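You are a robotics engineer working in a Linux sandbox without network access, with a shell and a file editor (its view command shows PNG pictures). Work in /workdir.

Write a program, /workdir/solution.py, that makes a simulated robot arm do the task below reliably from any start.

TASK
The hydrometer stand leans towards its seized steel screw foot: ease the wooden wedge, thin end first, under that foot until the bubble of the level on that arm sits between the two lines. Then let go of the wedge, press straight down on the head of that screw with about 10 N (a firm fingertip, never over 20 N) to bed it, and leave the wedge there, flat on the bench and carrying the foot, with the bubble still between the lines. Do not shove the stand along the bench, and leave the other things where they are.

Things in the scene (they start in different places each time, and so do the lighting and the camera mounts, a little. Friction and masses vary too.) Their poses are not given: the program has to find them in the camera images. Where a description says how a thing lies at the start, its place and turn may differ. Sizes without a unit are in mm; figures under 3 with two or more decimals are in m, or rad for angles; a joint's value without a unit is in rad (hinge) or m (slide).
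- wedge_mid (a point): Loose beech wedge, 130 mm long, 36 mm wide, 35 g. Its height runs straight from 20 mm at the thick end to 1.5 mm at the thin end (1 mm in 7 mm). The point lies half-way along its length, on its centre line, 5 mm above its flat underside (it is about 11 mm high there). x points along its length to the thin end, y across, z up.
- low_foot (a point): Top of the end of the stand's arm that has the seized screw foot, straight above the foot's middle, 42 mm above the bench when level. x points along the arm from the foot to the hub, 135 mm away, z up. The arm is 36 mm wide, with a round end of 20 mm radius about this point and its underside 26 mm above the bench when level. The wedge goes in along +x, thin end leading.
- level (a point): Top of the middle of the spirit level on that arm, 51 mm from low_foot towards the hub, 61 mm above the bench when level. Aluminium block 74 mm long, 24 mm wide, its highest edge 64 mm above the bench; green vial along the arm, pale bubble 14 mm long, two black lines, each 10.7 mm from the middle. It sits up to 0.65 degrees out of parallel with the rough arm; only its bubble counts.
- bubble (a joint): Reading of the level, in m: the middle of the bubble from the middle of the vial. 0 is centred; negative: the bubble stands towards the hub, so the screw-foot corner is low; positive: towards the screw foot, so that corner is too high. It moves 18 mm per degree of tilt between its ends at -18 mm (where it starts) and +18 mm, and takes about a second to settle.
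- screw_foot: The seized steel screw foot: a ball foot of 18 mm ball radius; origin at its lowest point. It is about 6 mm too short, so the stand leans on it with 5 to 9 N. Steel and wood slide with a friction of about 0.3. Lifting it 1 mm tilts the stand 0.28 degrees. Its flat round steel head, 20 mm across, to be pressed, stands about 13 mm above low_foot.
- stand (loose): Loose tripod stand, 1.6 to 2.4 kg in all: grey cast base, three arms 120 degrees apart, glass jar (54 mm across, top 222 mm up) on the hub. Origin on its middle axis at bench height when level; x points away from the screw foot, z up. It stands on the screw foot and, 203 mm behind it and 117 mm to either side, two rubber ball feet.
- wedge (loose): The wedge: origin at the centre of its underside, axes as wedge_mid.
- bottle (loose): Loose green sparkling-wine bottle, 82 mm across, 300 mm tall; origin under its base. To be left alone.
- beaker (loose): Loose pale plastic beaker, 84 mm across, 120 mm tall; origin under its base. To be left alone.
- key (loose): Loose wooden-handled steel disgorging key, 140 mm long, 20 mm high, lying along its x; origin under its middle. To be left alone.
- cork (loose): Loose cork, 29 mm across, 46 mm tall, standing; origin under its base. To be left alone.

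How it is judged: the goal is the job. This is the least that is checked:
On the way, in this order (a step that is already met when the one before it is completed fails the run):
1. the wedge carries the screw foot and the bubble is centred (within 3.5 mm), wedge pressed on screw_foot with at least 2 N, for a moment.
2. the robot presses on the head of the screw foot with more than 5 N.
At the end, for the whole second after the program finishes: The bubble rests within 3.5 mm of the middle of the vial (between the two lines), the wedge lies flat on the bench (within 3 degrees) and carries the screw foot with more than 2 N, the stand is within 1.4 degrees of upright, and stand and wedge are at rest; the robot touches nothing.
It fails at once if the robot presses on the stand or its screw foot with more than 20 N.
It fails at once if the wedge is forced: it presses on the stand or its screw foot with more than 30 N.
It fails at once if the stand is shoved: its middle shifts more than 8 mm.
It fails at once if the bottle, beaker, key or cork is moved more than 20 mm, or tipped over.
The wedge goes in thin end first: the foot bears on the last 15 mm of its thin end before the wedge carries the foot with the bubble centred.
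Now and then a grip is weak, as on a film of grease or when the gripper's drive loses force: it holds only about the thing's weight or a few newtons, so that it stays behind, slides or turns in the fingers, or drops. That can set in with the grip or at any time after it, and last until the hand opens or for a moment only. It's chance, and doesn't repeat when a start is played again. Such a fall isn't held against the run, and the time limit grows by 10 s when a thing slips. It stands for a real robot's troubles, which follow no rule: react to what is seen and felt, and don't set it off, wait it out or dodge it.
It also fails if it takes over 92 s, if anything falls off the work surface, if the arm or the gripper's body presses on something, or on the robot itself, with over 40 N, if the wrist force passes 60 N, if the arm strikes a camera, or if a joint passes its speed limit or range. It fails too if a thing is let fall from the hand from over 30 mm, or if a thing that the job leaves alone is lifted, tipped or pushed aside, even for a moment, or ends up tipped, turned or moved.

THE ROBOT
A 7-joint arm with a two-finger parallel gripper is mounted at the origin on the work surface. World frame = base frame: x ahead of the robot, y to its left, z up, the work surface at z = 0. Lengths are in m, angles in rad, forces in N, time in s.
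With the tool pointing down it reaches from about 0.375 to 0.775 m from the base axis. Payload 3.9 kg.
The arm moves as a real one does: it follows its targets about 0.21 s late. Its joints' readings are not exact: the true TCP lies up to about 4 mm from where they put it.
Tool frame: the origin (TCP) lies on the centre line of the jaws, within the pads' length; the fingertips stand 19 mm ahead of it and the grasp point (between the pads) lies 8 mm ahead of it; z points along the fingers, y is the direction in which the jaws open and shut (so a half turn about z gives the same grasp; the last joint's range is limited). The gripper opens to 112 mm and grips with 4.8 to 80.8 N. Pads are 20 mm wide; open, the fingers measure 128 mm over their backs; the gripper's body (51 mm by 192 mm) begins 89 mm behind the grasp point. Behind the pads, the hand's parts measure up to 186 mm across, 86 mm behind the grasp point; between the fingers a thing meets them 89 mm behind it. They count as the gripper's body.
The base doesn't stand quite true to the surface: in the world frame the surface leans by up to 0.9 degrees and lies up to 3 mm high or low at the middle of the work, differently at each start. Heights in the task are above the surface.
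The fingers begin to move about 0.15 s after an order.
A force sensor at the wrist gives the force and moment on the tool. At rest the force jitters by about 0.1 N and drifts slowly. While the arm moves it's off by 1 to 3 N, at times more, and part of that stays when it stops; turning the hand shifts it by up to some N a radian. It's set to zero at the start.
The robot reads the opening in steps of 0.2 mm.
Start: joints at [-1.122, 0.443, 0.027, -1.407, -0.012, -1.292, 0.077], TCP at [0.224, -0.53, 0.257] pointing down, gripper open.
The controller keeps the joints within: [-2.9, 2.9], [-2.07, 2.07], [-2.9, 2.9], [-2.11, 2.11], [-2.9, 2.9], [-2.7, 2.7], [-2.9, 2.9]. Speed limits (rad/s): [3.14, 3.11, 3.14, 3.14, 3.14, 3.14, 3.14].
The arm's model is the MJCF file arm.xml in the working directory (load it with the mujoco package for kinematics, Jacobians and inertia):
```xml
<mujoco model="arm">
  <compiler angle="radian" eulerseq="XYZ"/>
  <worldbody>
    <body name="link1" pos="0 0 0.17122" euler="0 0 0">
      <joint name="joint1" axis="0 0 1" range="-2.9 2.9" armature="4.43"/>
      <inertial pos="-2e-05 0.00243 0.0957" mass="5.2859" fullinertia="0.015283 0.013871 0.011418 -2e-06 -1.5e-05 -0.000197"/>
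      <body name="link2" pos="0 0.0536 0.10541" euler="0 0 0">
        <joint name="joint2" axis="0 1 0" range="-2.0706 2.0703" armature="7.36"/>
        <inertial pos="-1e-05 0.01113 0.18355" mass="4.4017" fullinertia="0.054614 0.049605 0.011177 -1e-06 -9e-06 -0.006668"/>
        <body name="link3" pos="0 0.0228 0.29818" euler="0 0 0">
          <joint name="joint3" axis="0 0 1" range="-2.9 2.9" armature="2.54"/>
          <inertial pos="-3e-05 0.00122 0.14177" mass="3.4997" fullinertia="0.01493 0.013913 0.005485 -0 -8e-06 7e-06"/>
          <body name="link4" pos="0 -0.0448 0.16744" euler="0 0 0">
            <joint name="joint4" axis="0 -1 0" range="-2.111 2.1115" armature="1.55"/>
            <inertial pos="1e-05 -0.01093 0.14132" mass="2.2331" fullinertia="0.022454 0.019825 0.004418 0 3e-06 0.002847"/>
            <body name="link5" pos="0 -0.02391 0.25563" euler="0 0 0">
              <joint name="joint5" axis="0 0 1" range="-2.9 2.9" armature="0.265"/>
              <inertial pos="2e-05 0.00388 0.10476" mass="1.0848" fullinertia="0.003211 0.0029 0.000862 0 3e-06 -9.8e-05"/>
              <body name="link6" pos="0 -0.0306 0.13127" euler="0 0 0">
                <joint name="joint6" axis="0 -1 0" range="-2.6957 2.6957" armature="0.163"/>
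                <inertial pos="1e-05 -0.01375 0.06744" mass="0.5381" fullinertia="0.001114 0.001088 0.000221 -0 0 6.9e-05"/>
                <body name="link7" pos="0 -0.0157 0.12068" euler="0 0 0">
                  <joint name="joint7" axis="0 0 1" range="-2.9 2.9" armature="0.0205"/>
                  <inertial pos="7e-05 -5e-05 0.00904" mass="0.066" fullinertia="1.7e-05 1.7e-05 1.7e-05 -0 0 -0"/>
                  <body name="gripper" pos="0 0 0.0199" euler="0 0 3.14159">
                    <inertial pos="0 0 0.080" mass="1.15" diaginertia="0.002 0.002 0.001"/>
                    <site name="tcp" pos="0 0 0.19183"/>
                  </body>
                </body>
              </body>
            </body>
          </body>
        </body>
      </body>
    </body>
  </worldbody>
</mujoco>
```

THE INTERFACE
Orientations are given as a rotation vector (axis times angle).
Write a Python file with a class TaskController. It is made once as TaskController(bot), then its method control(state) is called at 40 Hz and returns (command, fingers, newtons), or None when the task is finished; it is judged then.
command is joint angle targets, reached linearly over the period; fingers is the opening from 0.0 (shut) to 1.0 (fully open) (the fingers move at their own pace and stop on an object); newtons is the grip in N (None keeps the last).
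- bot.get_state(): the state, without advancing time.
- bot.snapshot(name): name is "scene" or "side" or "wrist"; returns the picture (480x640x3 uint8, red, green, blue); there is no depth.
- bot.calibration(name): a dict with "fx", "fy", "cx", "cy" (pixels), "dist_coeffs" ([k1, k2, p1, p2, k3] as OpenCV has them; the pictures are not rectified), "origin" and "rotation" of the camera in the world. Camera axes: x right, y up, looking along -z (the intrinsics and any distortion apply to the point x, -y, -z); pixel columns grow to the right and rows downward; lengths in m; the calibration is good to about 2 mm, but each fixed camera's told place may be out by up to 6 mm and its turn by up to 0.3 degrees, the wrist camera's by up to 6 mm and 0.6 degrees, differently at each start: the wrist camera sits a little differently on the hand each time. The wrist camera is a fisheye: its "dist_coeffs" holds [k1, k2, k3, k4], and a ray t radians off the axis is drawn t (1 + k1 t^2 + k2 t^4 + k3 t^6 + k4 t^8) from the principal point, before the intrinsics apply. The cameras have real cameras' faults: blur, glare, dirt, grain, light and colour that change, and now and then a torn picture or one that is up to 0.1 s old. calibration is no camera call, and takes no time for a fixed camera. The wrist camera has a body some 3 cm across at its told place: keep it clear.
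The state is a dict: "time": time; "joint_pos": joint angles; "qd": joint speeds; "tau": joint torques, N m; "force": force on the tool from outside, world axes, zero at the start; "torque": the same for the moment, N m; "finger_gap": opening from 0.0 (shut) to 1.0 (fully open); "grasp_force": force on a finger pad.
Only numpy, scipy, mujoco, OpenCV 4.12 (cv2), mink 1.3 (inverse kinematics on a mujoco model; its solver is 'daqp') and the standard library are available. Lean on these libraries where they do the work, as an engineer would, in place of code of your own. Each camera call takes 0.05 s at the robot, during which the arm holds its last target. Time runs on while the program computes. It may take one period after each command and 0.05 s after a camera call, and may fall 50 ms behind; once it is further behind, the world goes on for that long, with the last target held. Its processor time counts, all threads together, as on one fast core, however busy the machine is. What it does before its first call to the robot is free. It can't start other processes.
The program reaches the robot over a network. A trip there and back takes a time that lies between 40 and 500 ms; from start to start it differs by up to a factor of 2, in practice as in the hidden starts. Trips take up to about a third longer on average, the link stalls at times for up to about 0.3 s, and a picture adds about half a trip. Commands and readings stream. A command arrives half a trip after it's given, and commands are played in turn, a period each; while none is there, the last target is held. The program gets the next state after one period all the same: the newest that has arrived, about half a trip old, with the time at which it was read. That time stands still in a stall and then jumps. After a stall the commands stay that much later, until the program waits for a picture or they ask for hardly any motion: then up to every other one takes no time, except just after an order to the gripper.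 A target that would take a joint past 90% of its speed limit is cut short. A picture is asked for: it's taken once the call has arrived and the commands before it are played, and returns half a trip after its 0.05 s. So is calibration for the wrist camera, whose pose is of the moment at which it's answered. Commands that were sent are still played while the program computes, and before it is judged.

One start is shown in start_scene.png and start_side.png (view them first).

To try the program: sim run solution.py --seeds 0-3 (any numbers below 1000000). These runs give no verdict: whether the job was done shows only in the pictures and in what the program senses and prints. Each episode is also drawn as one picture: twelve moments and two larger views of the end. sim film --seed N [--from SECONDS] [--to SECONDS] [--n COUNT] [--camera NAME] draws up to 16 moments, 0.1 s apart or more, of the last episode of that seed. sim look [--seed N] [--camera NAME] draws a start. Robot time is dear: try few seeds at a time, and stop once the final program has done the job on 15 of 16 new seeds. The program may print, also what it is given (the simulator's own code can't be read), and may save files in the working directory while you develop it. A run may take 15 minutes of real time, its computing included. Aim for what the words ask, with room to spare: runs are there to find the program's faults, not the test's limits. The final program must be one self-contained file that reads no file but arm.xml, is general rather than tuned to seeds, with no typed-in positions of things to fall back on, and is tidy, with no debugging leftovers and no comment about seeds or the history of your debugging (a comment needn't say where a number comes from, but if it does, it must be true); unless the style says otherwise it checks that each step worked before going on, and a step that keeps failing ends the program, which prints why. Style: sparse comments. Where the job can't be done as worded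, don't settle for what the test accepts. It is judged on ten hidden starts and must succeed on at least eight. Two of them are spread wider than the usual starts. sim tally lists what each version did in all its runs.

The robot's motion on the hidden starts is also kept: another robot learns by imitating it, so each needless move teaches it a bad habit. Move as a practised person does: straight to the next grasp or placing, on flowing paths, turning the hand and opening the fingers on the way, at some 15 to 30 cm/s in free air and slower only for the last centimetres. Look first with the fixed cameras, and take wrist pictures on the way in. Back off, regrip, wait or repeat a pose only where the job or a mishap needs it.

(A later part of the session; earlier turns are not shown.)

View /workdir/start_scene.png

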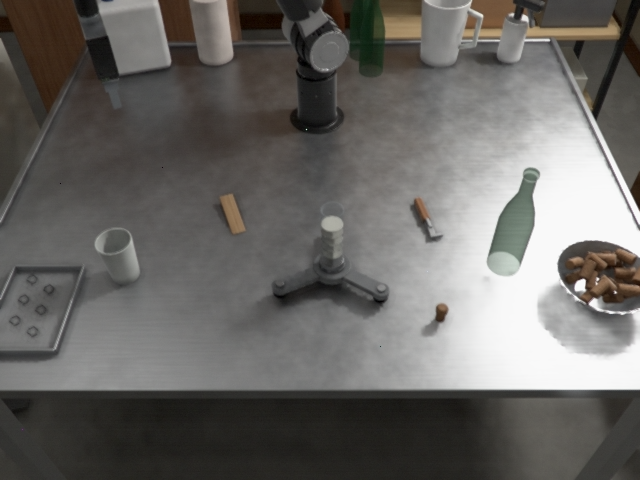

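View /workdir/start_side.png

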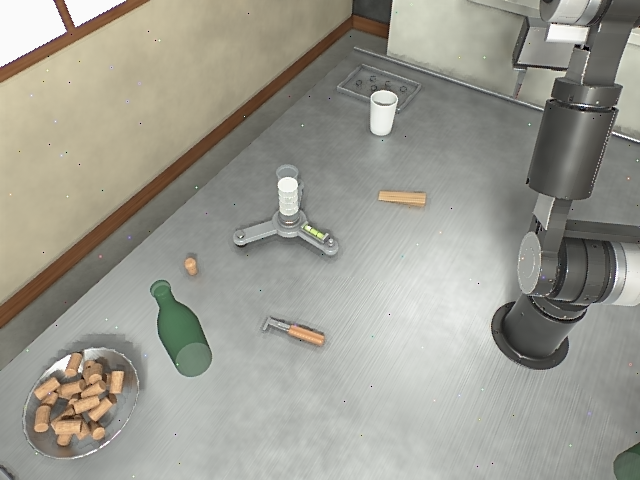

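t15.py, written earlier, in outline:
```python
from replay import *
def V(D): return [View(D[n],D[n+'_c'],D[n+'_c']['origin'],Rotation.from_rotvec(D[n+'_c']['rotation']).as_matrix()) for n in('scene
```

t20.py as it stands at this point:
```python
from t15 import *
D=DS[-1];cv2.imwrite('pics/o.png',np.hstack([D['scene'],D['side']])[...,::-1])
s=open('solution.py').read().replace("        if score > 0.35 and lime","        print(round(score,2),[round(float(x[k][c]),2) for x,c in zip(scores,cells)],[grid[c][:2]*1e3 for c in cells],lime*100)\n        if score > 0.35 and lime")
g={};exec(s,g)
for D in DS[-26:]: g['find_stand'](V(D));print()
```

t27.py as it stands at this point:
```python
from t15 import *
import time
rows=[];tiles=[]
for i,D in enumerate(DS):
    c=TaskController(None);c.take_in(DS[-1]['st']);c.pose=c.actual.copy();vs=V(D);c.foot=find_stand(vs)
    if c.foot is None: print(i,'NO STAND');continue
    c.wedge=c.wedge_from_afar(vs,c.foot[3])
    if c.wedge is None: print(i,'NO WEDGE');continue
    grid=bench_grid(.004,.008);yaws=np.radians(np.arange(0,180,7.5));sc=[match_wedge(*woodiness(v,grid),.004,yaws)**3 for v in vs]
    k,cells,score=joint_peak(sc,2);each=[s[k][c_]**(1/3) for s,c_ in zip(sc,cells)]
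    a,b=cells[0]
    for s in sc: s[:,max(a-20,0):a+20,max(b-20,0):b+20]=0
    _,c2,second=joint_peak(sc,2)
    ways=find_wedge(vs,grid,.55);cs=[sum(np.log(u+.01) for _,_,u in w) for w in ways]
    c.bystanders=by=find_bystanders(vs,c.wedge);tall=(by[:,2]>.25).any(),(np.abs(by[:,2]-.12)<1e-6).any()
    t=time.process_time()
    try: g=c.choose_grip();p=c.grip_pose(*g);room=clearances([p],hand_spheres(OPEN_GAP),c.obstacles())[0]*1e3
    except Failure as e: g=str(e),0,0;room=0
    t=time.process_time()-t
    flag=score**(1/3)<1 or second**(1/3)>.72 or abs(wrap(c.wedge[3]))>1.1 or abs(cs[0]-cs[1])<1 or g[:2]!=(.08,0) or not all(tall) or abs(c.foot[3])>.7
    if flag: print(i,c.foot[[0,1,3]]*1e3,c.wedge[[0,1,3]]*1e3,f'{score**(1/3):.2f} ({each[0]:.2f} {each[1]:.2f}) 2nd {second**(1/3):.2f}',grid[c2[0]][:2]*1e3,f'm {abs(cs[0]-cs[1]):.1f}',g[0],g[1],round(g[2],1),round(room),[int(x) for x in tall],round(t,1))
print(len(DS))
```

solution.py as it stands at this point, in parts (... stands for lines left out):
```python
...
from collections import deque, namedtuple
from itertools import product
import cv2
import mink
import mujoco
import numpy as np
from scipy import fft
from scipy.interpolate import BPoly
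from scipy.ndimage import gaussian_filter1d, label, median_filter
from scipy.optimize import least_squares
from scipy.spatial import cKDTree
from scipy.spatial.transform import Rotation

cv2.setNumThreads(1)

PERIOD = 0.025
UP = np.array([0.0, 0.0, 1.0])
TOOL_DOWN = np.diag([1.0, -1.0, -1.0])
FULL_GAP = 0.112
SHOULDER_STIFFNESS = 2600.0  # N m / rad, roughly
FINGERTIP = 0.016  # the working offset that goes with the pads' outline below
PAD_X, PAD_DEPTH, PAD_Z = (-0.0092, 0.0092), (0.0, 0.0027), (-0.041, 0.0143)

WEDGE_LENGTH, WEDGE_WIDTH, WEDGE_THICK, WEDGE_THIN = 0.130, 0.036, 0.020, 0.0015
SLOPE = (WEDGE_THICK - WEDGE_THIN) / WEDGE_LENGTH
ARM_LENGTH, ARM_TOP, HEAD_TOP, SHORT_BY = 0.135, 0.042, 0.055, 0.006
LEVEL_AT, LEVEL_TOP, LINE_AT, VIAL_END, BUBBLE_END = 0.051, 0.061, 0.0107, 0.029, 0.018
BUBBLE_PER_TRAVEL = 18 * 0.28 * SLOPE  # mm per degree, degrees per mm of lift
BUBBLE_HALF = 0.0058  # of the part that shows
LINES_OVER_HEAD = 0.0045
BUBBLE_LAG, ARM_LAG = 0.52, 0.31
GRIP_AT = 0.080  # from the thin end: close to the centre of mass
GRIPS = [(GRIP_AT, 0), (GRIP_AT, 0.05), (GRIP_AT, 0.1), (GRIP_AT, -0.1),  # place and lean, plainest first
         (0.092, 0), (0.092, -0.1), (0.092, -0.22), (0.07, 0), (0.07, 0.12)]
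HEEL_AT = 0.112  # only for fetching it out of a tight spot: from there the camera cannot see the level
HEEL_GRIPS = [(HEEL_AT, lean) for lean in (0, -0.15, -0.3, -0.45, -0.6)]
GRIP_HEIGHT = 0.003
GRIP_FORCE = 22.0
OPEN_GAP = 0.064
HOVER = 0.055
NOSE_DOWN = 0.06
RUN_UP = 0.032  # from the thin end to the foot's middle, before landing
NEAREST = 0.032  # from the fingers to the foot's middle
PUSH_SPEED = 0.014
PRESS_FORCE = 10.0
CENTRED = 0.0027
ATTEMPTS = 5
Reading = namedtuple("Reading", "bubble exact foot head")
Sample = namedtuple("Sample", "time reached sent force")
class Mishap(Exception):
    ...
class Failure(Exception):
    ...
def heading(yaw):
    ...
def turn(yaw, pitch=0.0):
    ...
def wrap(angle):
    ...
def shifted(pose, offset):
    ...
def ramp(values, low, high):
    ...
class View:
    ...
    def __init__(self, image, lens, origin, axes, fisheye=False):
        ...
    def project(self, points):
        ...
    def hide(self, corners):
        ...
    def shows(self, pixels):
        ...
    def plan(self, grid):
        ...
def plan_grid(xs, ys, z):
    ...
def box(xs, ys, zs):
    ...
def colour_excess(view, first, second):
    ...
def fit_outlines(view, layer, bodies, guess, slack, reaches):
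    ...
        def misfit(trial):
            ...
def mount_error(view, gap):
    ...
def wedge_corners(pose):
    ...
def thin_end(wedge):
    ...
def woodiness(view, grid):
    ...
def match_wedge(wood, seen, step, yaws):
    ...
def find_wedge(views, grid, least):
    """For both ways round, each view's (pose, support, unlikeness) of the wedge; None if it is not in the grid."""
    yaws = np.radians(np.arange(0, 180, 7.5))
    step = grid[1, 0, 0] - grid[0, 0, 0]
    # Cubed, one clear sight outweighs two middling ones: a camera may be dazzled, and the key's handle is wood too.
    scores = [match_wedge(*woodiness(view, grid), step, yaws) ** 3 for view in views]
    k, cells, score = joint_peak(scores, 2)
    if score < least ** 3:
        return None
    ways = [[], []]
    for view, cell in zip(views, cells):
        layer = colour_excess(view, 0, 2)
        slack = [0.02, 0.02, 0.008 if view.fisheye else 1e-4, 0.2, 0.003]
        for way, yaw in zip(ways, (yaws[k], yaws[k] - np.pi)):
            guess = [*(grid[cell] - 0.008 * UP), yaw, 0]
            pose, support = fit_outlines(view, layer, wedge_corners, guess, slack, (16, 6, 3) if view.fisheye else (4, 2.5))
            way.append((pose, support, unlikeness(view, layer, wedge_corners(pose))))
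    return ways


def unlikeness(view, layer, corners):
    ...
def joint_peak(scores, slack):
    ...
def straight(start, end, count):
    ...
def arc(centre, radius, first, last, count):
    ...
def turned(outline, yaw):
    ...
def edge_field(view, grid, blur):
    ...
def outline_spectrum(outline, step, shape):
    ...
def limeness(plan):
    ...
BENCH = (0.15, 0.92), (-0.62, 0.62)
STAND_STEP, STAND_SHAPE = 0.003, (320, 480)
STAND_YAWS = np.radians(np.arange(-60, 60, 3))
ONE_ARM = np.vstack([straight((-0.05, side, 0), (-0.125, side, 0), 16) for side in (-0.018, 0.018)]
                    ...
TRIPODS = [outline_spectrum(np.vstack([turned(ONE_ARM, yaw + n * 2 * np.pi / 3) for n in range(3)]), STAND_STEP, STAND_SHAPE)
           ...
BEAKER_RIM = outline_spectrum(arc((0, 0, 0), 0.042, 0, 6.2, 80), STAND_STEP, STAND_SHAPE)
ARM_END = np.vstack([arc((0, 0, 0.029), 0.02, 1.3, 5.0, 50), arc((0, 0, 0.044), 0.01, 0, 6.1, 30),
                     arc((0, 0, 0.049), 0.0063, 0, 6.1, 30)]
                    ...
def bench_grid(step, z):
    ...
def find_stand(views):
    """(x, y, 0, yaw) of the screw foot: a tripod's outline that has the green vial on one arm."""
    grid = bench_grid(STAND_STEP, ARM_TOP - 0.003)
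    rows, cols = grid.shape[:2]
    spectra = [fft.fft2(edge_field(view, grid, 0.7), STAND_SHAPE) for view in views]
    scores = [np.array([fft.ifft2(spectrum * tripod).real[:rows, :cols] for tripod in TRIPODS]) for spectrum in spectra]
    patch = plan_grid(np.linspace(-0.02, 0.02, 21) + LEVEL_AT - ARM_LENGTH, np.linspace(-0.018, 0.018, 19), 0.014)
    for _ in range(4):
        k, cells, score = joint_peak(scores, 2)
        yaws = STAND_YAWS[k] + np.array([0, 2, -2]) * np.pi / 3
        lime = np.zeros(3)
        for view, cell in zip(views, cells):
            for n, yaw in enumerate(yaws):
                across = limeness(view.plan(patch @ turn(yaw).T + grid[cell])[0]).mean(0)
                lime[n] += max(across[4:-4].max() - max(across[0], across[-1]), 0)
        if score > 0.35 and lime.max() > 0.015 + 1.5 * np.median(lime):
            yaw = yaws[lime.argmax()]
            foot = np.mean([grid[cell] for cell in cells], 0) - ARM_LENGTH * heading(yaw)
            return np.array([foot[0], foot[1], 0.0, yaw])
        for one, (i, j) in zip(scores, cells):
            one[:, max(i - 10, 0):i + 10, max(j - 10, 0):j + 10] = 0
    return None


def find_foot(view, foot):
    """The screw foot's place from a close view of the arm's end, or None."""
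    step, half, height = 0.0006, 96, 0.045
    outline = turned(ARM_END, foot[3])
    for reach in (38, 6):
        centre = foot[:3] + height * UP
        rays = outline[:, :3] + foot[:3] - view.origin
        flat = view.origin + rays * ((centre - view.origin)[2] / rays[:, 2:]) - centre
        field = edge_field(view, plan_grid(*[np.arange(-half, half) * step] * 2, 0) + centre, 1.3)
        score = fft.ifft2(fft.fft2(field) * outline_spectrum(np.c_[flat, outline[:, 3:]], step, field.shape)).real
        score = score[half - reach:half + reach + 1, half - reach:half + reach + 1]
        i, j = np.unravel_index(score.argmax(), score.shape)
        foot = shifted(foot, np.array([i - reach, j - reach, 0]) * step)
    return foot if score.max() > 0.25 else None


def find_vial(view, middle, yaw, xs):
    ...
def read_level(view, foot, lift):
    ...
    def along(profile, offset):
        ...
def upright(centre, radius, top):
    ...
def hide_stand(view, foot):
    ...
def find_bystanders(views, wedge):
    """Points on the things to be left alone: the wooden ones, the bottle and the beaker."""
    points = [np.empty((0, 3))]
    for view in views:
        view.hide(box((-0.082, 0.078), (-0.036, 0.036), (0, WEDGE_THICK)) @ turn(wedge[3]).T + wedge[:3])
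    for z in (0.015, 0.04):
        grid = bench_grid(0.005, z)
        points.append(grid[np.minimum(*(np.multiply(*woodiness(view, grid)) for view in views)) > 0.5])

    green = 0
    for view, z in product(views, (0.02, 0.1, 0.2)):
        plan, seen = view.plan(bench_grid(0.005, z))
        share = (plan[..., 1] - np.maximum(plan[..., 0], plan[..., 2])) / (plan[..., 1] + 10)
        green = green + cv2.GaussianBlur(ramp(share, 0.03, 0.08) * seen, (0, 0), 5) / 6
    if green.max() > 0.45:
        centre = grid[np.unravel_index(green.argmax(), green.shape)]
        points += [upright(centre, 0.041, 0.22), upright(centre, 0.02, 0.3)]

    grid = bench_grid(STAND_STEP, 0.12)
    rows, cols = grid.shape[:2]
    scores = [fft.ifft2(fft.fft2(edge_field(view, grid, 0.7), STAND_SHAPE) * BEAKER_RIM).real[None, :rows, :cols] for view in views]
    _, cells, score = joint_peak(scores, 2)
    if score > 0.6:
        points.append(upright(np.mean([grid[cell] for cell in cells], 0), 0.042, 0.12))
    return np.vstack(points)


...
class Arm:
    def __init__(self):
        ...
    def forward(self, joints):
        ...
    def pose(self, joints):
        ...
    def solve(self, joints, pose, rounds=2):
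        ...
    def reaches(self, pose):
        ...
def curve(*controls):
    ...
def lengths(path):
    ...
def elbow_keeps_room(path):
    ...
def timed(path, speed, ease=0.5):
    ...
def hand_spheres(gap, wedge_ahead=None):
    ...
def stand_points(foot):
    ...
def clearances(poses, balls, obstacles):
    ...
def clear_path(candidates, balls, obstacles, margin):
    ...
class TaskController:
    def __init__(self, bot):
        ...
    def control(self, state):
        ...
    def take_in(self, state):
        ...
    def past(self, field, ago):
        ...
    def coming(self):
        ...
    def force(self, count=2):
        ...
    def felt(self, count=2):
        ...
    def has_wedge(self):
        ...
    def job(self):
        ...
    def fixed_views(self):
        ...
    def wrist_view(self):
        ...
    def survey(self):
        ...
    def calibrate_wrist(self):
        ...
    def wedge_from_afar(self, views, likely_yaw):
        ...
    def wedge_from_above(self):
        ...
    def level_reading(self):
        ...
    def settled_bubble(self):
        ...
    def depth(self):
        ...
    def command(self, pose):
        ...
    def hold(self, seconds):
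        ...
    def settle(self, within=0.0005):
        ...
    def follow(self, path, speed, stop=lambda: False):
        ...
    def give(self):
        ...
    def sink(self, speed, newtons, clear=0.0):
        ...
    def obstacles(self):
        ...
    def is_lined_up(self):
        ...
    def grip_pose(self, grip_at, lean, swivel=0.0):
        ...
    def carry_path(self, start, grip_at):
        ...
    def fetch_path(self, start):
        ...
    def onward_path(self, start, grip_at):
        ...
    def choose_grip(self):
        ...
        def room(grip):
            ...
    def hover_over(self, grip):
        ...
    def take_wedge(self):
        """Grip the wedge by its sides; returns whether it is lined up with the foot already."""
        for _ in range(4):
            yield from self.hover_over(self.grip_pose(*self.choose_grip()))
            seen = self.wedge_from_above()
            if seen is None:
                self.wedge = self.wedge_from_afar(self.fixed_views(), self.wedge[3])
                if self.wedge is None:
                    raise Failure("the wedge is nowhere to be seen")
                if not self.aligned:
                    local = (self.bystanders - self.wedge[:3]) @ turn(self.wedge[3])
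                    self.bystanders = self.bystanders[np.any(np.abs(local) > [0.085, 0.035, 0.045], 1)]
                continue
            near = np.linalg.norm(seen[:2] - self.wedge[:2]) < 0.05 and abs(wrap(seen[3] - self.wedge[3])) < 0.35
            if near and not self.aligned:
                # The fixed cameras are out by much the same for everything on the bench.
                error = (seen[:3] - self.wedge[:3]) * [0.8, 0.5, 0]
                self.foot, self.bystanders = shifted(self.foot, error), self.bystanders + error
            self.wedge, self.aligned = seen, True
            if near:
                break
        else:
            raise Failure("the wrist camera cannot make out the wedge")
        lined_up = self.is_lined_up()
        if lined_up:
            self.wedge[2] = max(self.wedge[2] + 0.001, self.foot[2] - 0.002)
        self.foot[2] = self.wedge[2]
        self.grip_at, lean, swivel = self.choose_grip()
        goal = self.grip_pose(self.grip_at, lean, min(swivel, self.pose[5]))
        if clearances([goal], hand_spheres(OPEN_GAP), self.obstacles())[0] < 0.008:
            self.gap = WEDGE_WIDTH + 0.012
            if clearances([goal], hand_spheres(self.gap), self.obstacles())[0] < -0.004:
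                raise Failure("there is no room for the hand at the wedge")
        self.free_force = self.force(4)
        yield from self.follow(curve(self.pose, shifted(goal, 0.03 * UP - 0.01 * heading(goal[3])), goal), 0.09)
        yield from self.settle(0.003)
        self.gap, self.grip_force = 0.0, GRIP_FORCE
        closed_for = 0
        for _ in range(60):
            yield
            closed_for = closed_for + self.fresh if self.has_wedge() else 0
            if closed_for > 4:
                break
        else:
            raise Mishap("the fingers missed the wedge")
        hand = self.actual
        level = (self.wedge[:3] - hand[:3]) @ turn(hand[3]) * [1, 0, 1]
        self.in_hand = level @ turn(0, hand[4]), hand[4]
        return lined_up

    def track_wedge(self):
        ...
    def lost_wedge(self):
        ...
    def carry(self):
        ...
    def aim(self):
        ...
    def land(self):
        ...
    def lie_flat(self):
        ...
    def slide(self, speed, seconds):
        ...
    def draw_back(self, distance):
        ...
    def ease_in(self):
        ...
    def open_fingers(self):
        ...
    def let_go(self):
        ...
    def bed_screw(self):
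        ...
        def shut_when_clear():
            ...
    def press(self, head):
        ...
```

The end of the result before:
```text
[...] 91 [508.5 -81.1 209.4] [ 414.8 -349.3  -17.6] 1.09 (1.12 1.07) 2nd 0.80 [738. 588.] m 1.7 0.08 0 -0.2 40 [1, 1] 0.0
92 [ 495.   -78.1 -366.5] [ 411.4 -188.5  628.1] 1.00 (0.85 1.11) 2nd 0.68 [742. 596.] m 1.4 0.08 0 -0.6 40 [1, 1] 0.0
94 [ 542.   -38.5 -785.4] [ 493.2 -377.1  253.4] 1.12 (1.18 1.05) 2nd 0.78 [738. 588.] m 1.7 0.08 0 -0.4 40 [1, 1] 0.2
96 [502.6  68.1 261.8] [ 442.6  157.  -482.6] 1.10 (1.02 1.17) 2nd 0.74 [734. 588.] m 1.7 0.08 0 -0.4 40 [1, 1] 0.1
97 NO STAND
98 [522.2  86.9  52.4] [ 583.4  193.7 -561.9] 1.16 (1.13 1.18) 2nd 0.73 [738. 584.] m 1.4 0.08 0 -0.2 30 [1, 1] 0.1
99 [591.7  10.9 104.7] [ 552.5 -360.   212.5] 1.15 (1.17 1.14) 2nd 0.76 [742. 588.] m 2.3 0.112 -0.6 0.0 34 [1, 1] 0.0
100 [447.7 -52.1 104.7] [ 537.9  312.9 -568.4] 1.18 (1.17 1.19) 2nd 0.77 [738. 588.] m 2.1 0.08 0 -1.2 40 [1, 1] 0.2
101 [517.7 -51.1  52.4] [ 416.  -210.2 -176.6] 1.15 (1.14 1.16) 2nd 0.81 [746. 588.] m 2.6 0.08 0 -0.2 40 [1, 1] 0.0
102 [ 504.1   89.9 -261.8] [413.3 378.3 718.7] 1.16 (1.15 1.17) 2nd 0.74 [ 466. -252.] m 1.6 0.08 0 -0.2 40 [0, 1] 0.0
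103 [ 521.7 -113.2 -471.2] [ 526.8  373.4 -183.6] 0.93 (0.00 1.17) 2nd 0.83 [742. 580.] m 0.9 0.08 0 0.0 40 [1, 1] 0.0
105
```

```bash
cd /workdir && python - <<'E'
s=open('solution.py').read()
def R(a,b):
    global s
    assert s.count(a)==1,a
    s=s.replace(a,b)
R('''    scores = [match_wedge(*woodiness(view, grid), step, yaws) ** 3 for view in views]
''','''    in_reach = np.hypot(grid[..., 0], grid[..., 1]) < REACH
    scores = [in_reach * match_wedge(*woodiness(view, grid), step, yaws) ** 3 for view in views]
''')
R("FULL_GAP = 0.112\n","FULL_GAP = 0.112\nREACH = 0.8\n")
open('solution.py','w').write(s)
E
cat > t28.py <<'E'
from t15 import *
rows=[]
for i in map(int,sys.argv[1:]):
    D=DS[i];c=TaskController(None);vs=V(D);c.foot=find_stand(vs);ims=[D[n].copy() for n in('scene','side')]
    if c.foot is not None:
        c.wedge=c.wedge_from_afar(vs,c.foot[3]);by=find_bystanders(vs,c.wedge)
        for im,v in zip(ims,vs):
            for p in v.project(np.vstack([by[::4],stand_points(c.foot)[::6]])).astype(int).tolist(): cv2.circle(im,p,0,(255,0,255))
            cv2.polylines(im,[cv2.convexHull(v.project(wedge_corners(c.wedge)).astype('i4'))],True,(255,0,0))
    rows.append(cv2.putText(np.hstack([ims[0][110:370],ims[1][100:420,:540][30:290]]),str(i),(5,20),0,.7,(255,255,0)))
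cv2.imwrite('pics/o.png',np.vstack(rows)[...,::-1])
E
python t28.py 77 97 6 75 102 103
```

View /workdir/pics/o.png

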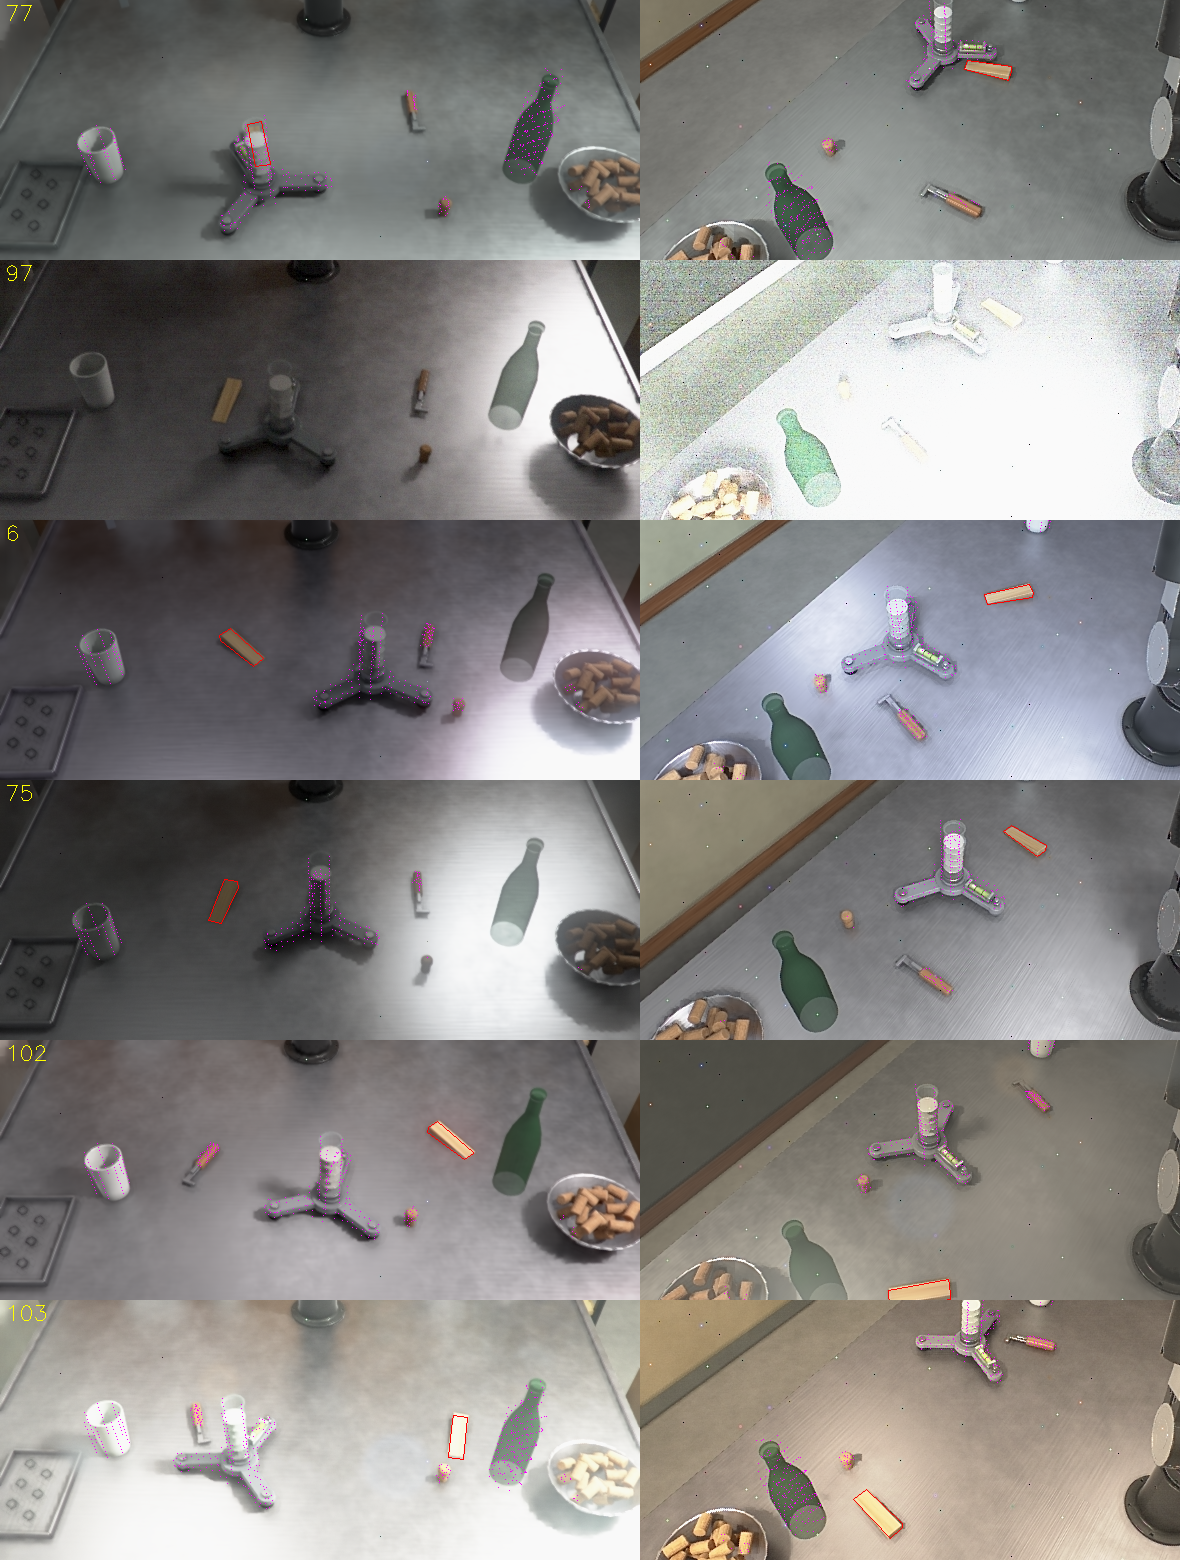

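```bash
cd /workdir && cat > t29.py <<'E'
from t15 import *
s=open('solution.py').read().replace("        if score > 0.35 and lime","        LOG.append((round(score,2),[round(float(x[k][c]),2) for x,c in zip(scores,cells)],grid[cells[0]][:2]*1e3,lime*100))\n        if 0 and lime")
s=s.replace("    if green.max() > 0.45","    LOG.append((green.max(),grid[np.unravel_index(green.argmax(),green.shape)][:2]*1e3))\n    if green.max() > 0.45").replace("    if score > 0.6:","    LOG.append(score)\n    if score > 0.6:")
g={'LOG':[]};exec(s,g);G=[];R=[]
for i,D in enumerate(DS):
    g['LOG'].clear();g['find_stand'](V(D));g['find_bystanders'](V(D),np.array([0,0,0,0,0.]));L=g['LOG']
    R.append([L[0][0],L[1][0],max(x[0] for x in L[1:4] if np.linalg.norm(x[2]-L[0][2])>100) if any(np.linalg.norm(x[2]-L[0][2])>100 for x in L[1:4]) else 0,L[0][3].argmax(),L[0][3].max(),L[5]])
    if L[0][0]<.48 or L[0][3].max()<6 or L[0][3].argmax(): print(i,L[:3])
    if L[4][0]<.6: print('  bottle',i,round(L[4][0],2),L[4][1])
    G.append(L[4][1])
np.set_printoptions(precision=2);R=np.array(R);print(R.min(0),R.max(0),np.min(G,0),np.max(G,0))
E
python t29.py
```

```text
0 [(np.float32(0.51), [0.49, 0.53], array([669.,  64.]), array([2.5, 1.1, 0. ])), (np.float32(0.42), [0.45, 0.39], array([711.,  55.]), array([11.4,  0. ,  0.6])), (np.float32(0.36), [0.28, 0.43], array([672.,  94.]), array([1.3, 0.9, 0. ]))]
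  bottle 0 0.51 [640. 480.]
  bottle 6 0.34 [630. 495.]
  bottle 14 0.55 [575. 520.]
  bottle 16 0.55 [575. 520.]
18 [(np.float32(0.47), [0.5, 0.44], array([ 621., -146.]), array([20.7,  0.3,  0.2])), (np.float32(0.41), [0.57, 0.24], array([ 657., -155.]), array([0.9, 0. , 0. ])), (np.float32(0.34), [0.4, 0.28], array([ 651., -122.]), array([0., 0., 0.]))]
  bottle 32 0.47 [560. 545.]
40 [(np.float32(0.47), [0.5, 0.44], array([ 621., -146.]), array([21.1,  0.2,  0.8])), (np.float32(0.41), [0.56, 0.26], array([ 657., -161.]), array([0. , 0.3, 0. ])), (np.float32(0.35), [0.4, 0.29], array([ 651., -122.]), array([0., 0., 0.]))]
  bottle 46 0.49 [670. 440.]
  bottle 48 0.53 [570. 520.]
51 [(np.float32(0.56), [0.6, 0.52], array([693., -44.]), array([5.1, 0.1, 0. ])), (np.float32(0.44), [0.48, 0.41], array([723., -53.]), array([6.5, 0.6, 0.5])), (np.float32(0.37), [0.52, 0.22], array([690., -89.]), array([0.5, 0. , 0.1]))]
53 [(np.float32(0.66), [0.65, 0.67], array([636., 130.]), array([5.2, 0. , 0.4])), (np.float32(0.45), [0.52, 0.38], array([669., 130.]), array([3.1, 0.2, 0.1])), (np.float32(0.41), [0.31, 0.51], array([612., 160.]), array([0.3, 0. , 0. ]))]
56 [(np.float32(0.51), [0.5, 0.53], array([669.,  64.]), array([3.5, 0.2, 0. ])), (np.float32(0.43), [0.46, 0.39], array([711.,  55.]), array([9.2, 0. , 0. ])), (np.float32(0.34), [0.35, 0.34], array([711.,  88.]), array([0. , 0.1, 0.3]))]
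  bottle 56 0.5 [640. 480.]
58 [(np.float32(0.57), [0.53, 0.6], array([705., -50.]), array([2.4, 0.1, 0.4])), (np.float32(0.43), [0.55, 0.3], array([744., -56.]), array([0.8, 0. , 0.3])), (np.float32(0.39), [0.21, 0.57], array([660., -59.]), array([0.6, 0.9, 0.4]))]
  bottle 59 0.51 [630. 455.]
64 [(np.float32(0.63), [0.74, 0.52], array([666., -35.]), array([5. , 0.2, 0. ])), (np.float32(0.49), [0.67, 0.3], array([705., -35.]), array([1.7, 0. , 0.1])), (np.float32(0.39), [0.28, 0.49], array([645.,   1.]), array([0. , 0. , 0.1]))]
  bottle 66 0.56 [600. 465.]
  bottle 73 0.58 [670. 470.]
  bottle 75 0.4 [625. 470.]
82 [(np.float32(0.49), [0.49, 0.49], array([651., -14.]), array([1.6, 0.1, 0.1])), (np.float32(0.41), [0.57, 0.25], array([687., -20.]), array([2.8, 0.2, 0.1])), (np.float32(0.39), [0.16, 0.62], array([618.,   1.]), array([0.1, 0.3, 0. ]))]
  bottle 90 0.54 [665. 460.]
91 [(np.float32(0.58), [0.55, 0.6], array([642., -53.]), array([2.2, 0. , 0.2])), (np.float32(0.49), [0.62, 0.37], array([684., -59.]), array([5.6, 0.1, 0.5])), (np.float32(0.36), [0.19, 0.53], array([618., -20.]), array([0. , 0. , 0.1]))]
  bottle 95 0.57 [575. 485.]
  bottle 96 0.6 [565. 465.]
97 [(np.float32(0.4), [0.47, 0.33], array([696., -59.]), array([3.3, 1.9, 0.4])), (np.float32(0.33), [0.38, 0.28], array([711., -92.]), array([0.8, 1.8, 1.6])), (np.float32(0.28), [0.26, 0.31], array([687., -26.]), array([0.8, 0.6, 0.4]))]
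  bottle 97 0.43 [640. 465.]
  bottle 102 0.42 [555. 505.]
[0.4  0.33 0.   0.   1.58 0.61] [ 0.68  0.52  0.4   0.   42.31  0.91] [550. 440.] [670. 550.]
```

```bash
cd /workdir && python - <<'E'
s=open('solution.py').read()
def R(a,b):
    global s
    assert s.count(a)==1,a
    s=s.replace(a,b)
a=s.index("    for _ in range(4):\n        k, cells, score = joint_peak(scores, 2)");b=s.index("def find_foot")
s=s[:a]+'''    k, cells, score = joint_peak(scores, 2)
    if score < 0.33:
        return None
    yaws = STAND_YAWS[k] + np.array([0, 2, -2]) * np.pi / 3
    lime = 0.02 * np.cos(yaws)  # if the vial is hidden or bleached, the arm on the robot's side wins
    for view, cell in zip(views, cells):
        for n, yaw in enumerate(yaws):
            across = limeness(view.plan(patch @ turn(yaw).T + grid[cell])[0]).mean(0)
            lime[n] += max(across[4:-4].max() - max(across[0], across[-1]), 0)
    yaw = yaws[lime.argmax()]
    foot = np.mean([grid[cell] for cell in cells], 0) - ARM_LENGTH * heading(yaw)
    return np.array([foot[0], foot[1], 0.0, yaw])


'''+s[b:]
R("green.max() > 0.45","green.max() > 0.25");R("    if score > 0.6:","    if score > 0.5:")
open('solution.py','w').write(s)
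E
sed -i 's/ or second\*\*(1\/3)>.72//' t27.py; python t27.py; python t28.py 97 0 6 75 102 70
cat > t30.py <<'E'
from t15 import *
R=[]
for i,D in enumerate(DS):
    if 'wrist' not in D: continue
    st=D['st'];lens=D['wrist_c'];tcp,ax=A.forward(st['joint_pos'])
    v=View(D['wrist'],lens,ax.T@(lens['origin']-tcp),ax.T@Rotation.from_rotvec(lens['rotation']).as_matrix(),True)
    e,s=mount_error(v,st['finger_gap']*FULL_GAP);R.append([*((v.origin+e)*1e3),*(e*1e3),s*100])
    if s<.7 or np.abs(e).max()>.0075: print(i,np.array(R[-1]))
R=np.array(R);print(R.mean(0),R.std(0),R.min(0),R.max(0),sep='\n')
E
python t30.py
```

View /workdir/pics/o.png

```text
1 [510.   46.4 209.4] [373.3 260.4 -32.4] 0.94 (0.10 1.19) 2nd 0.81 [742. 584.] m 0.9 0.08 0 -0.4 40 [1, 1] 0.0
3 [ 462.7 -128.9 -104.7] [ 578.8 -235.3  639.7] 0.93 (0.92 0.94) 2nd 0.77 [746. 592.] m 1.3 0.112 -0.15 0.0 29 [1, 1] 0.2
4 [ 462.7 -128.9 -104.7] [ 578.8 -235.3  639.7] 0.93 (0.92 0.94) 2nd 0.77 [746. 592.] m 1.3 0.112 -0.15 0.0 29 [1, 1] 0.2
5 [ 462.7 -128.9 -104.7] [ 578.8 -235.3  639.7] 0.93 (0.92 0.94) 2nd 0.77 [746. 592.] m 1.3 0.112 -0.15 0.0 29 [1, 1] 0.2
14 [453.2  27.9 157.1] [ 570.3  196.1 -425.9] 1.11 (1.06 1.15) 2nd 0.74 [742. 592.] m 0.4 0.08 0 -1.0 40 [1, 1] 0.2
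16 [453.2  27.9 157.1] [ 570.3  196.1 -425.9] 1.11 (1.06 1.15) 2nd 0.74 [742. 592.] m 0.4 0.08 0 -1.0 40 [1, 1] 0.2
20 [ 538.7  -13.9 -157.1] [ 401.2 -299.  -268.9] 0.92 (1.13 0.45) 2nd 0.68 [746. 584.] m 1.3 0.08 0 -0.2 40 [1, 1] 0.0
33 [ 538.7  -13.9 -157.1] [ 400.8 -298.5 -264.1] 0.92 (1.13 0.52) 2nd 0.67 [746. 588.] m 1.6 0.08 0 -0.2 40 [1, 1] 0.0
48 [453.2  27.9 157.1] [ 570.2  196.  -434.1] 1.10 (1.05 1.15) 2nd 0.79 [ 446. -236.] m 0.3 0.08 0 -1.0 40 [1, 1] 0.2
50 [ 462.7 -128.9 -104.7] [ 578.9 -235.7  636.6] 0.93 (0.92 0.93) 2nd 0.77 [742. 592.] m 1.4 0.112 -0.15 0.0 29 [1, 1] 0.2
52 [ 466.5   60.6 -209.4] [ 563.1 -381.8  394. ] 1.13 (1.17 1.09) 2nd 0.78 [726. 584.] m 3.0 0.112 -0.6 0.0 19 [1, 1] 0.0
53 [495.7 115.9 104.7] [362.  319.2 739.3] 0.92 (1.16 0.00) 2nd 0.60 [710. 596.] m 1.4 0.08 0 -0.4 40 [1, 1] 0.0
55 [ 552.1   -6.1 -261.8] [504.9 347.8 556.2] 0.92 (1.16 0.00) 2nd 0.66 [ 482. -288.] m 1.6 0.08 0 0.0 40 [1, 1] 0.0
58 [ 569.2  -37.4 -104.7] [ 476.   385.2 -390.5] 0.91 (1.15 0.00) 2nd 0.66 [ 450. -248.] m 1.5 0.08 0 0.0 40 [1, 1] 0.0
70 [549.2 117.9 157.1] [597.7 355.9 -91.6] 1.19 (1.17 1.20) 2nd 0.81 [746. 588.] m 1.8 0.112 -0.45 0.0 36 [1, 1] 0.0
71 [447.1 -81.5 523.6] [ 546.8 -349.8  241. ] 1.11 (1.14 1.08) 2nd 0.71 [750. 584.] m 2.2 0.092 -0.1 -1.0 12 [1, 1] 0.1
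76 [ 582.1   46.  -523.6] [ 376.6  381.5 -189.9] 0.94 (1.17 0.33) 2nd 0.67 [ 406. -280.] m 1.3 0.08 0 0.0 40 [1, 1] 0.0
77 [ 574.6 -186.5  523.6] [ 554.9 -150.   246.8] 0.85 (0.11 1.07) 2nd 0.69 [750. 592.] m 0.9 0.112 0 -0.6 25 [1, 1] 0.1
84 [438.7 -41.6 104.7] [391.2 353.5 757.7] 1.14 (1.08 1.19) 2nd 0.77 [734. 584.] m 2.3 0.08 0.05 -1.0 40 [1, 1] 0.1
92 [ 495.   -78.1 -366.5] [ 411.4 -188.5  628.1] 1.00 (0.85 1.11) 2nd 0.68 [742. 596.] m 1.4 0.08 0 -0.6 40 [1, 1] 0.0
94 [ 542.   -38.5 -785.4] [ 493.2 -377.1  253.4] 1.12 (1.18 1.05) 2nd 0.78 [738. 588.] m 1.7 0.08 0 -0.4 40 [1, 1] 0.2
97 [555.2 -53.4 -52.4] [ 567.3 -212.4 -202.8] 0.91 (1.15 0.11) 2nd 0.54 [714. 596.] m 1.9 0.08 0 0.0 40 [1, 1] 0.1
99 [591.7  10.9 104.7] [ 552.5 -360.   212.5] 1.15 (1.17 1.14) 2nd 0.76 [742. 588.] m 2.3 0.112 -0.6 0.0 34 [1, 1] 0.0
103 [ 521.7 -113.2 -471.2] [ 526.8  373.4 -183.6] 0.93 (0.00 1.17) 2nd 0.83 [742. 580.] m 0.9 0.08 0 0.0 40 [1, 1] 0.0
105
[  83.1  -17.2 -174.7   -0.2   -0.5   -1.7   99.4]
[2.7 2.5 2.3 2.7 2.5 2.3 0.9]
[  77.7  -22.1 -179.5   -5.6   -5.4   -6.4   94.5]
[  89.2  -12.1 -170.2    5.9    4.6    2.9  100. ]
```

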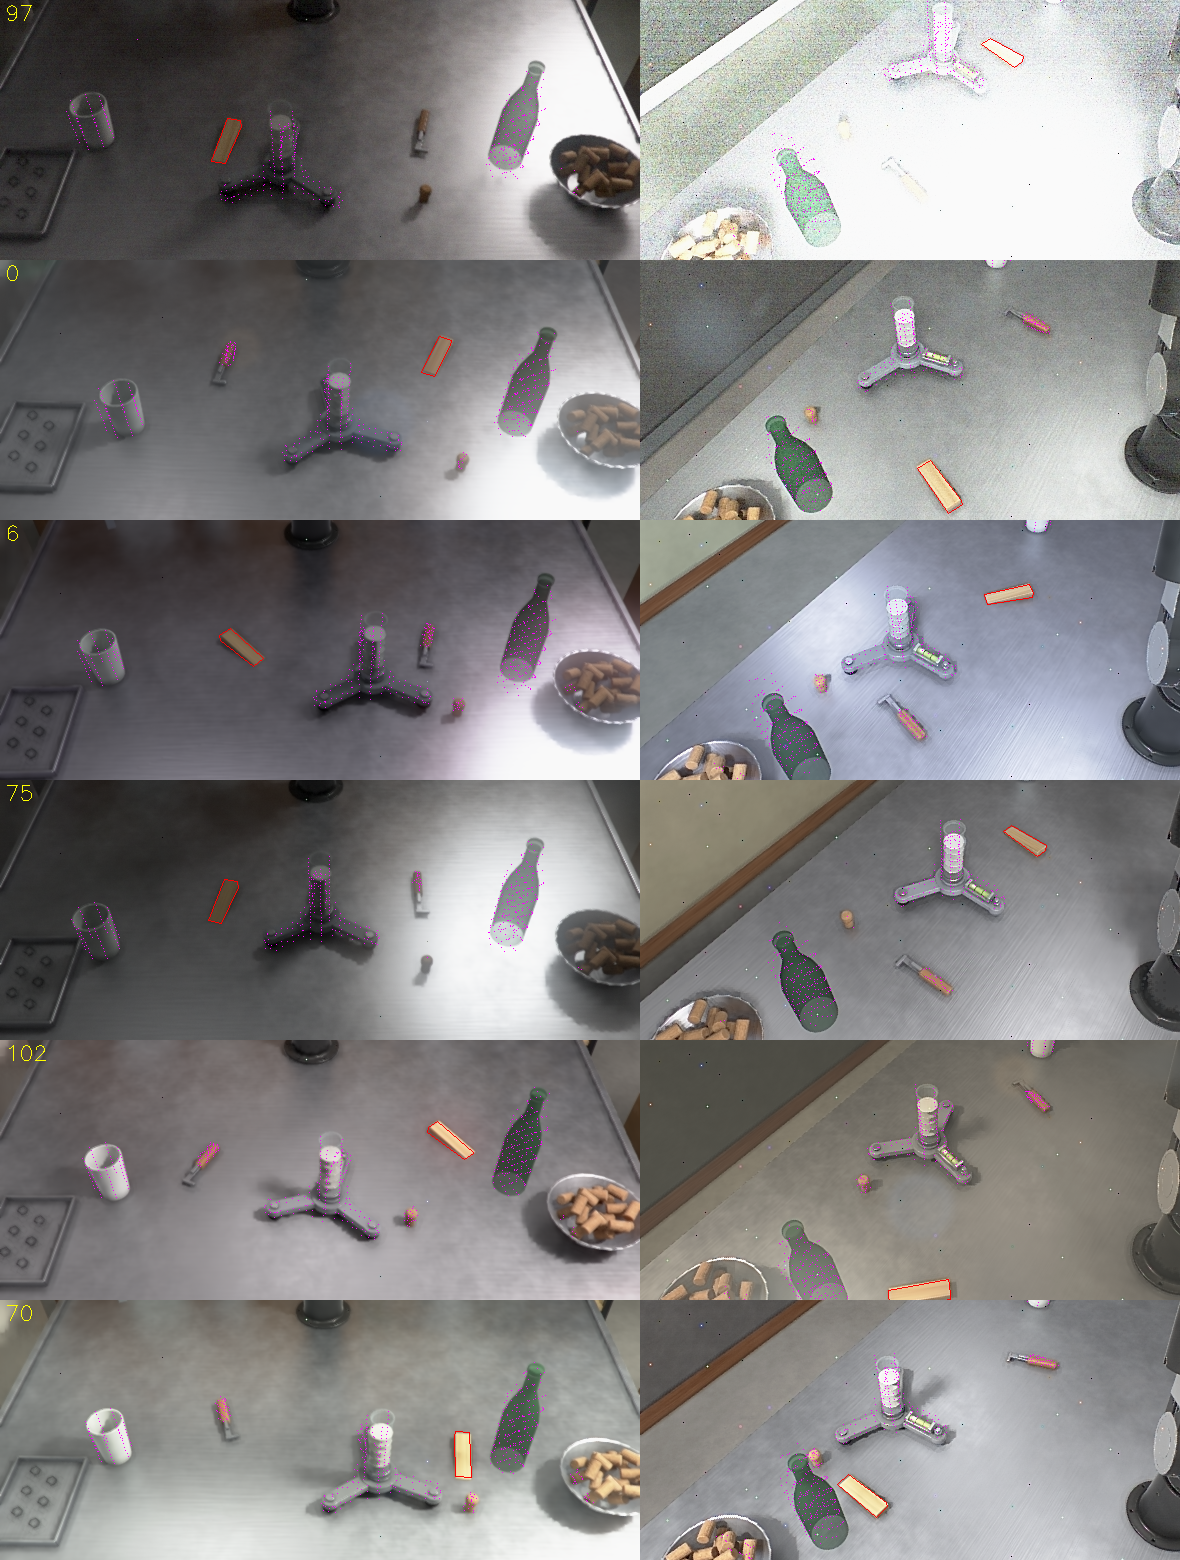

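```bash
cd /workdir && cat solution.py dbg_tail.py > dbg.py; for s in 500 613 620 614; do sim run dbg.py --seeds $s | grep -v "^1 run"| sed 's/(forces smoothed.*limit)//'; done
```

```text
seed 500: ran (31.35 s, 0.92 s of it while the program computed)
  peaks : {'wrist_N': 13.27, 'joint_speed': 0.56}
  printed:
    /workdir/runs/r1799224134470527087.pk
    mount [  79.7  -19.4 -177.2] aim shift [-1.8  0.   0.   0. ] foot [ 0.474  0.057  0.003 -0.209] posture [ 0.06 -0.8 ]
    bench 3.3 -> -1.6
    head err -0.9 off [-0.6 -0.4] press 11.3 stand moved [0.2 1.6]
    Done: the screw is bedded and the bubble rests at +0.5 mm
    hover_over@0.0 take_wedge@3.4 carry@5.4 let_go@6.7 open_fingers@7.5 hover_over@7.8 take_wedge@9.3 carry@11.3 land@14.6 ease_in@19.5 open_fingers@23.9 bed_screw@24.3 settled_bubble@25.8 press@26.1 bed_screw@28.7 settled_bubble@29.7 @29.9
    reads  4.5:<-4.9 9.4:<-8.1 11.1:-10.5 15.5:-7.7 20.4:-3.4 23.7:-0.3 23.7:0.4 23.9:0.5 24.1:0.5 24.3:0.3 24.0:0.5
seed 500 drawn, picture: /workdir/pics/film_173_500.png
seed 613: ran (30.22 s, 1.0 s of it while the program computed)
  peaks : {'wrist_N': 12.66, 'joint_speed': 0.85}
  printed:
    /workdir/runs/r1799224160260549913.pk
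    mount [  83.8  -19.9 -178.7] aim shift [-4.8 15.   0.   0. ] foot [ 0.541  0.133 -0.     0.157] posture [0.06 0.  ]
    bench -0.3 -> 1.6
    head err -0.3 off [-0.9 -0.3] press 9.8 stand moved [0.9 2.4]
    Done: the screw is bedded and the bubble rests at +0.4 mm
    hover_over@0.0 take_wedge@5.7 carry@7.8 let_go@9.0 open_fingers@10.0 hover_over@10.4 take_wedge@11.9 carry@14.0 land@16.4 ease_in@18.7 open_fingers@22.7 bed_screw@23.2 settled_bubble@24.8 press@25.0 bed_screw@27.4 settled_bubble@28.4 @28.7
    reads  3.6:<-9.9 8.9:-8.5 13.1:-4.2 17.1:-1.0 18.2:0.2 18.0:0.6 18.2:0.6 18.3:0.2 18.3:0.4
seed 613 drawn, picture: /workdir/pics/film_174_613.png
seed 620: ran (24.91 s, 0.72 s of it while the program computed)
  peaks : {'wrist_N': 12.26, 'joint_speed': 0.22}
  printed:
    /workdir/runs/r1799224184272156338.pk
    mount [  83.8  -21.7 -173. ] aim shift [ 1.2 -2.4  0.   0. ] foot [ 0.571  0.071  0.001 -0.471] posture [0.06 0.  ]
    bench 0.9 -> -0.1
    head err -0.6 off [-1.1 -0.8] press 9.1 stand moved [2.4 1.3]
    Done: the screw is bedded and the bubble rests at +0.1 mm
    hover_over@0.0 take_wedge@4.9 carry@6.9 land@8.4 ease_in@11.4 open_fingers@17.6 bed_screw@18.1 settled_bubble@19.5 press@19.8 bed_screw@22.2 settled_bubble@23.2 @23.4
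    reads  3.4:<-7.0 8.8:<-10.5 10.2:<-13.0 14.9:<-17.7 19.6:-17.3 24.4:-12.2 29.2:-8.4 33.7:-4.9 37.4:-2.1 38.4:-0.7 37.8:0.2 38.2:0.2 38.4:-0.1 38.4:0.1
seed 620 drawn, picture: /workdir/pics/film_175_620.png
seed 614: ran (35.22 s, 0.9 s of it while the program computed)
  peaks : {'wrist_N': 13.53, 'joint_speed': 0.5}
  printed:
    /workdir/runs/r1799224206028500859.pk
    At 12.3 s the wedge slipped out of the fingers
    mount [  81.9  -14.4 -174.6] aim shift [-2.4  0.6  0.   0. ] foot [ 0.448 -0.08  -0.002  0.524] posture [ 0.06 -0.6 ]
    bench -1.7 -> -2.4
    head err -0.3 off [ 0.  -0.3] press 11.1 stand moved [0.7 2.2]
    Done: the screw is bedded and the bubble rests at -0.4 mm
    hover_over@0.0 take_wedge@3.4 carry@5.4 let_go@6.5 open_fingers@7.6 hover_over@7.8 take_wedge@9.1 carry@11.1 open_fingers@12.3 hover_over@12.9 take_wedge@14.0 carry@16.0 land@18.2 ease_in@22.2 open_fingers@28.0 bed_screw@28.4 settled_bubble@29.8 press@30.1 bed_screw@32.6 settled_bubble@33.5 @33.8
    reads  4.1:<-6.1 9.1:<-9.4 10.6:<-12.2 14.9:<-16.5 19.9:-17.5 24.8:-12.4 29.6:-8.5 34.3:-5.2 38.3:-1.9 38.9:-0.5 38.9:-0.1 39.3:-0.3 39.3:-0.6 39.3:-0.4
seed 614 drawn, picture: /workdir/pics/film_176_614.png
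```

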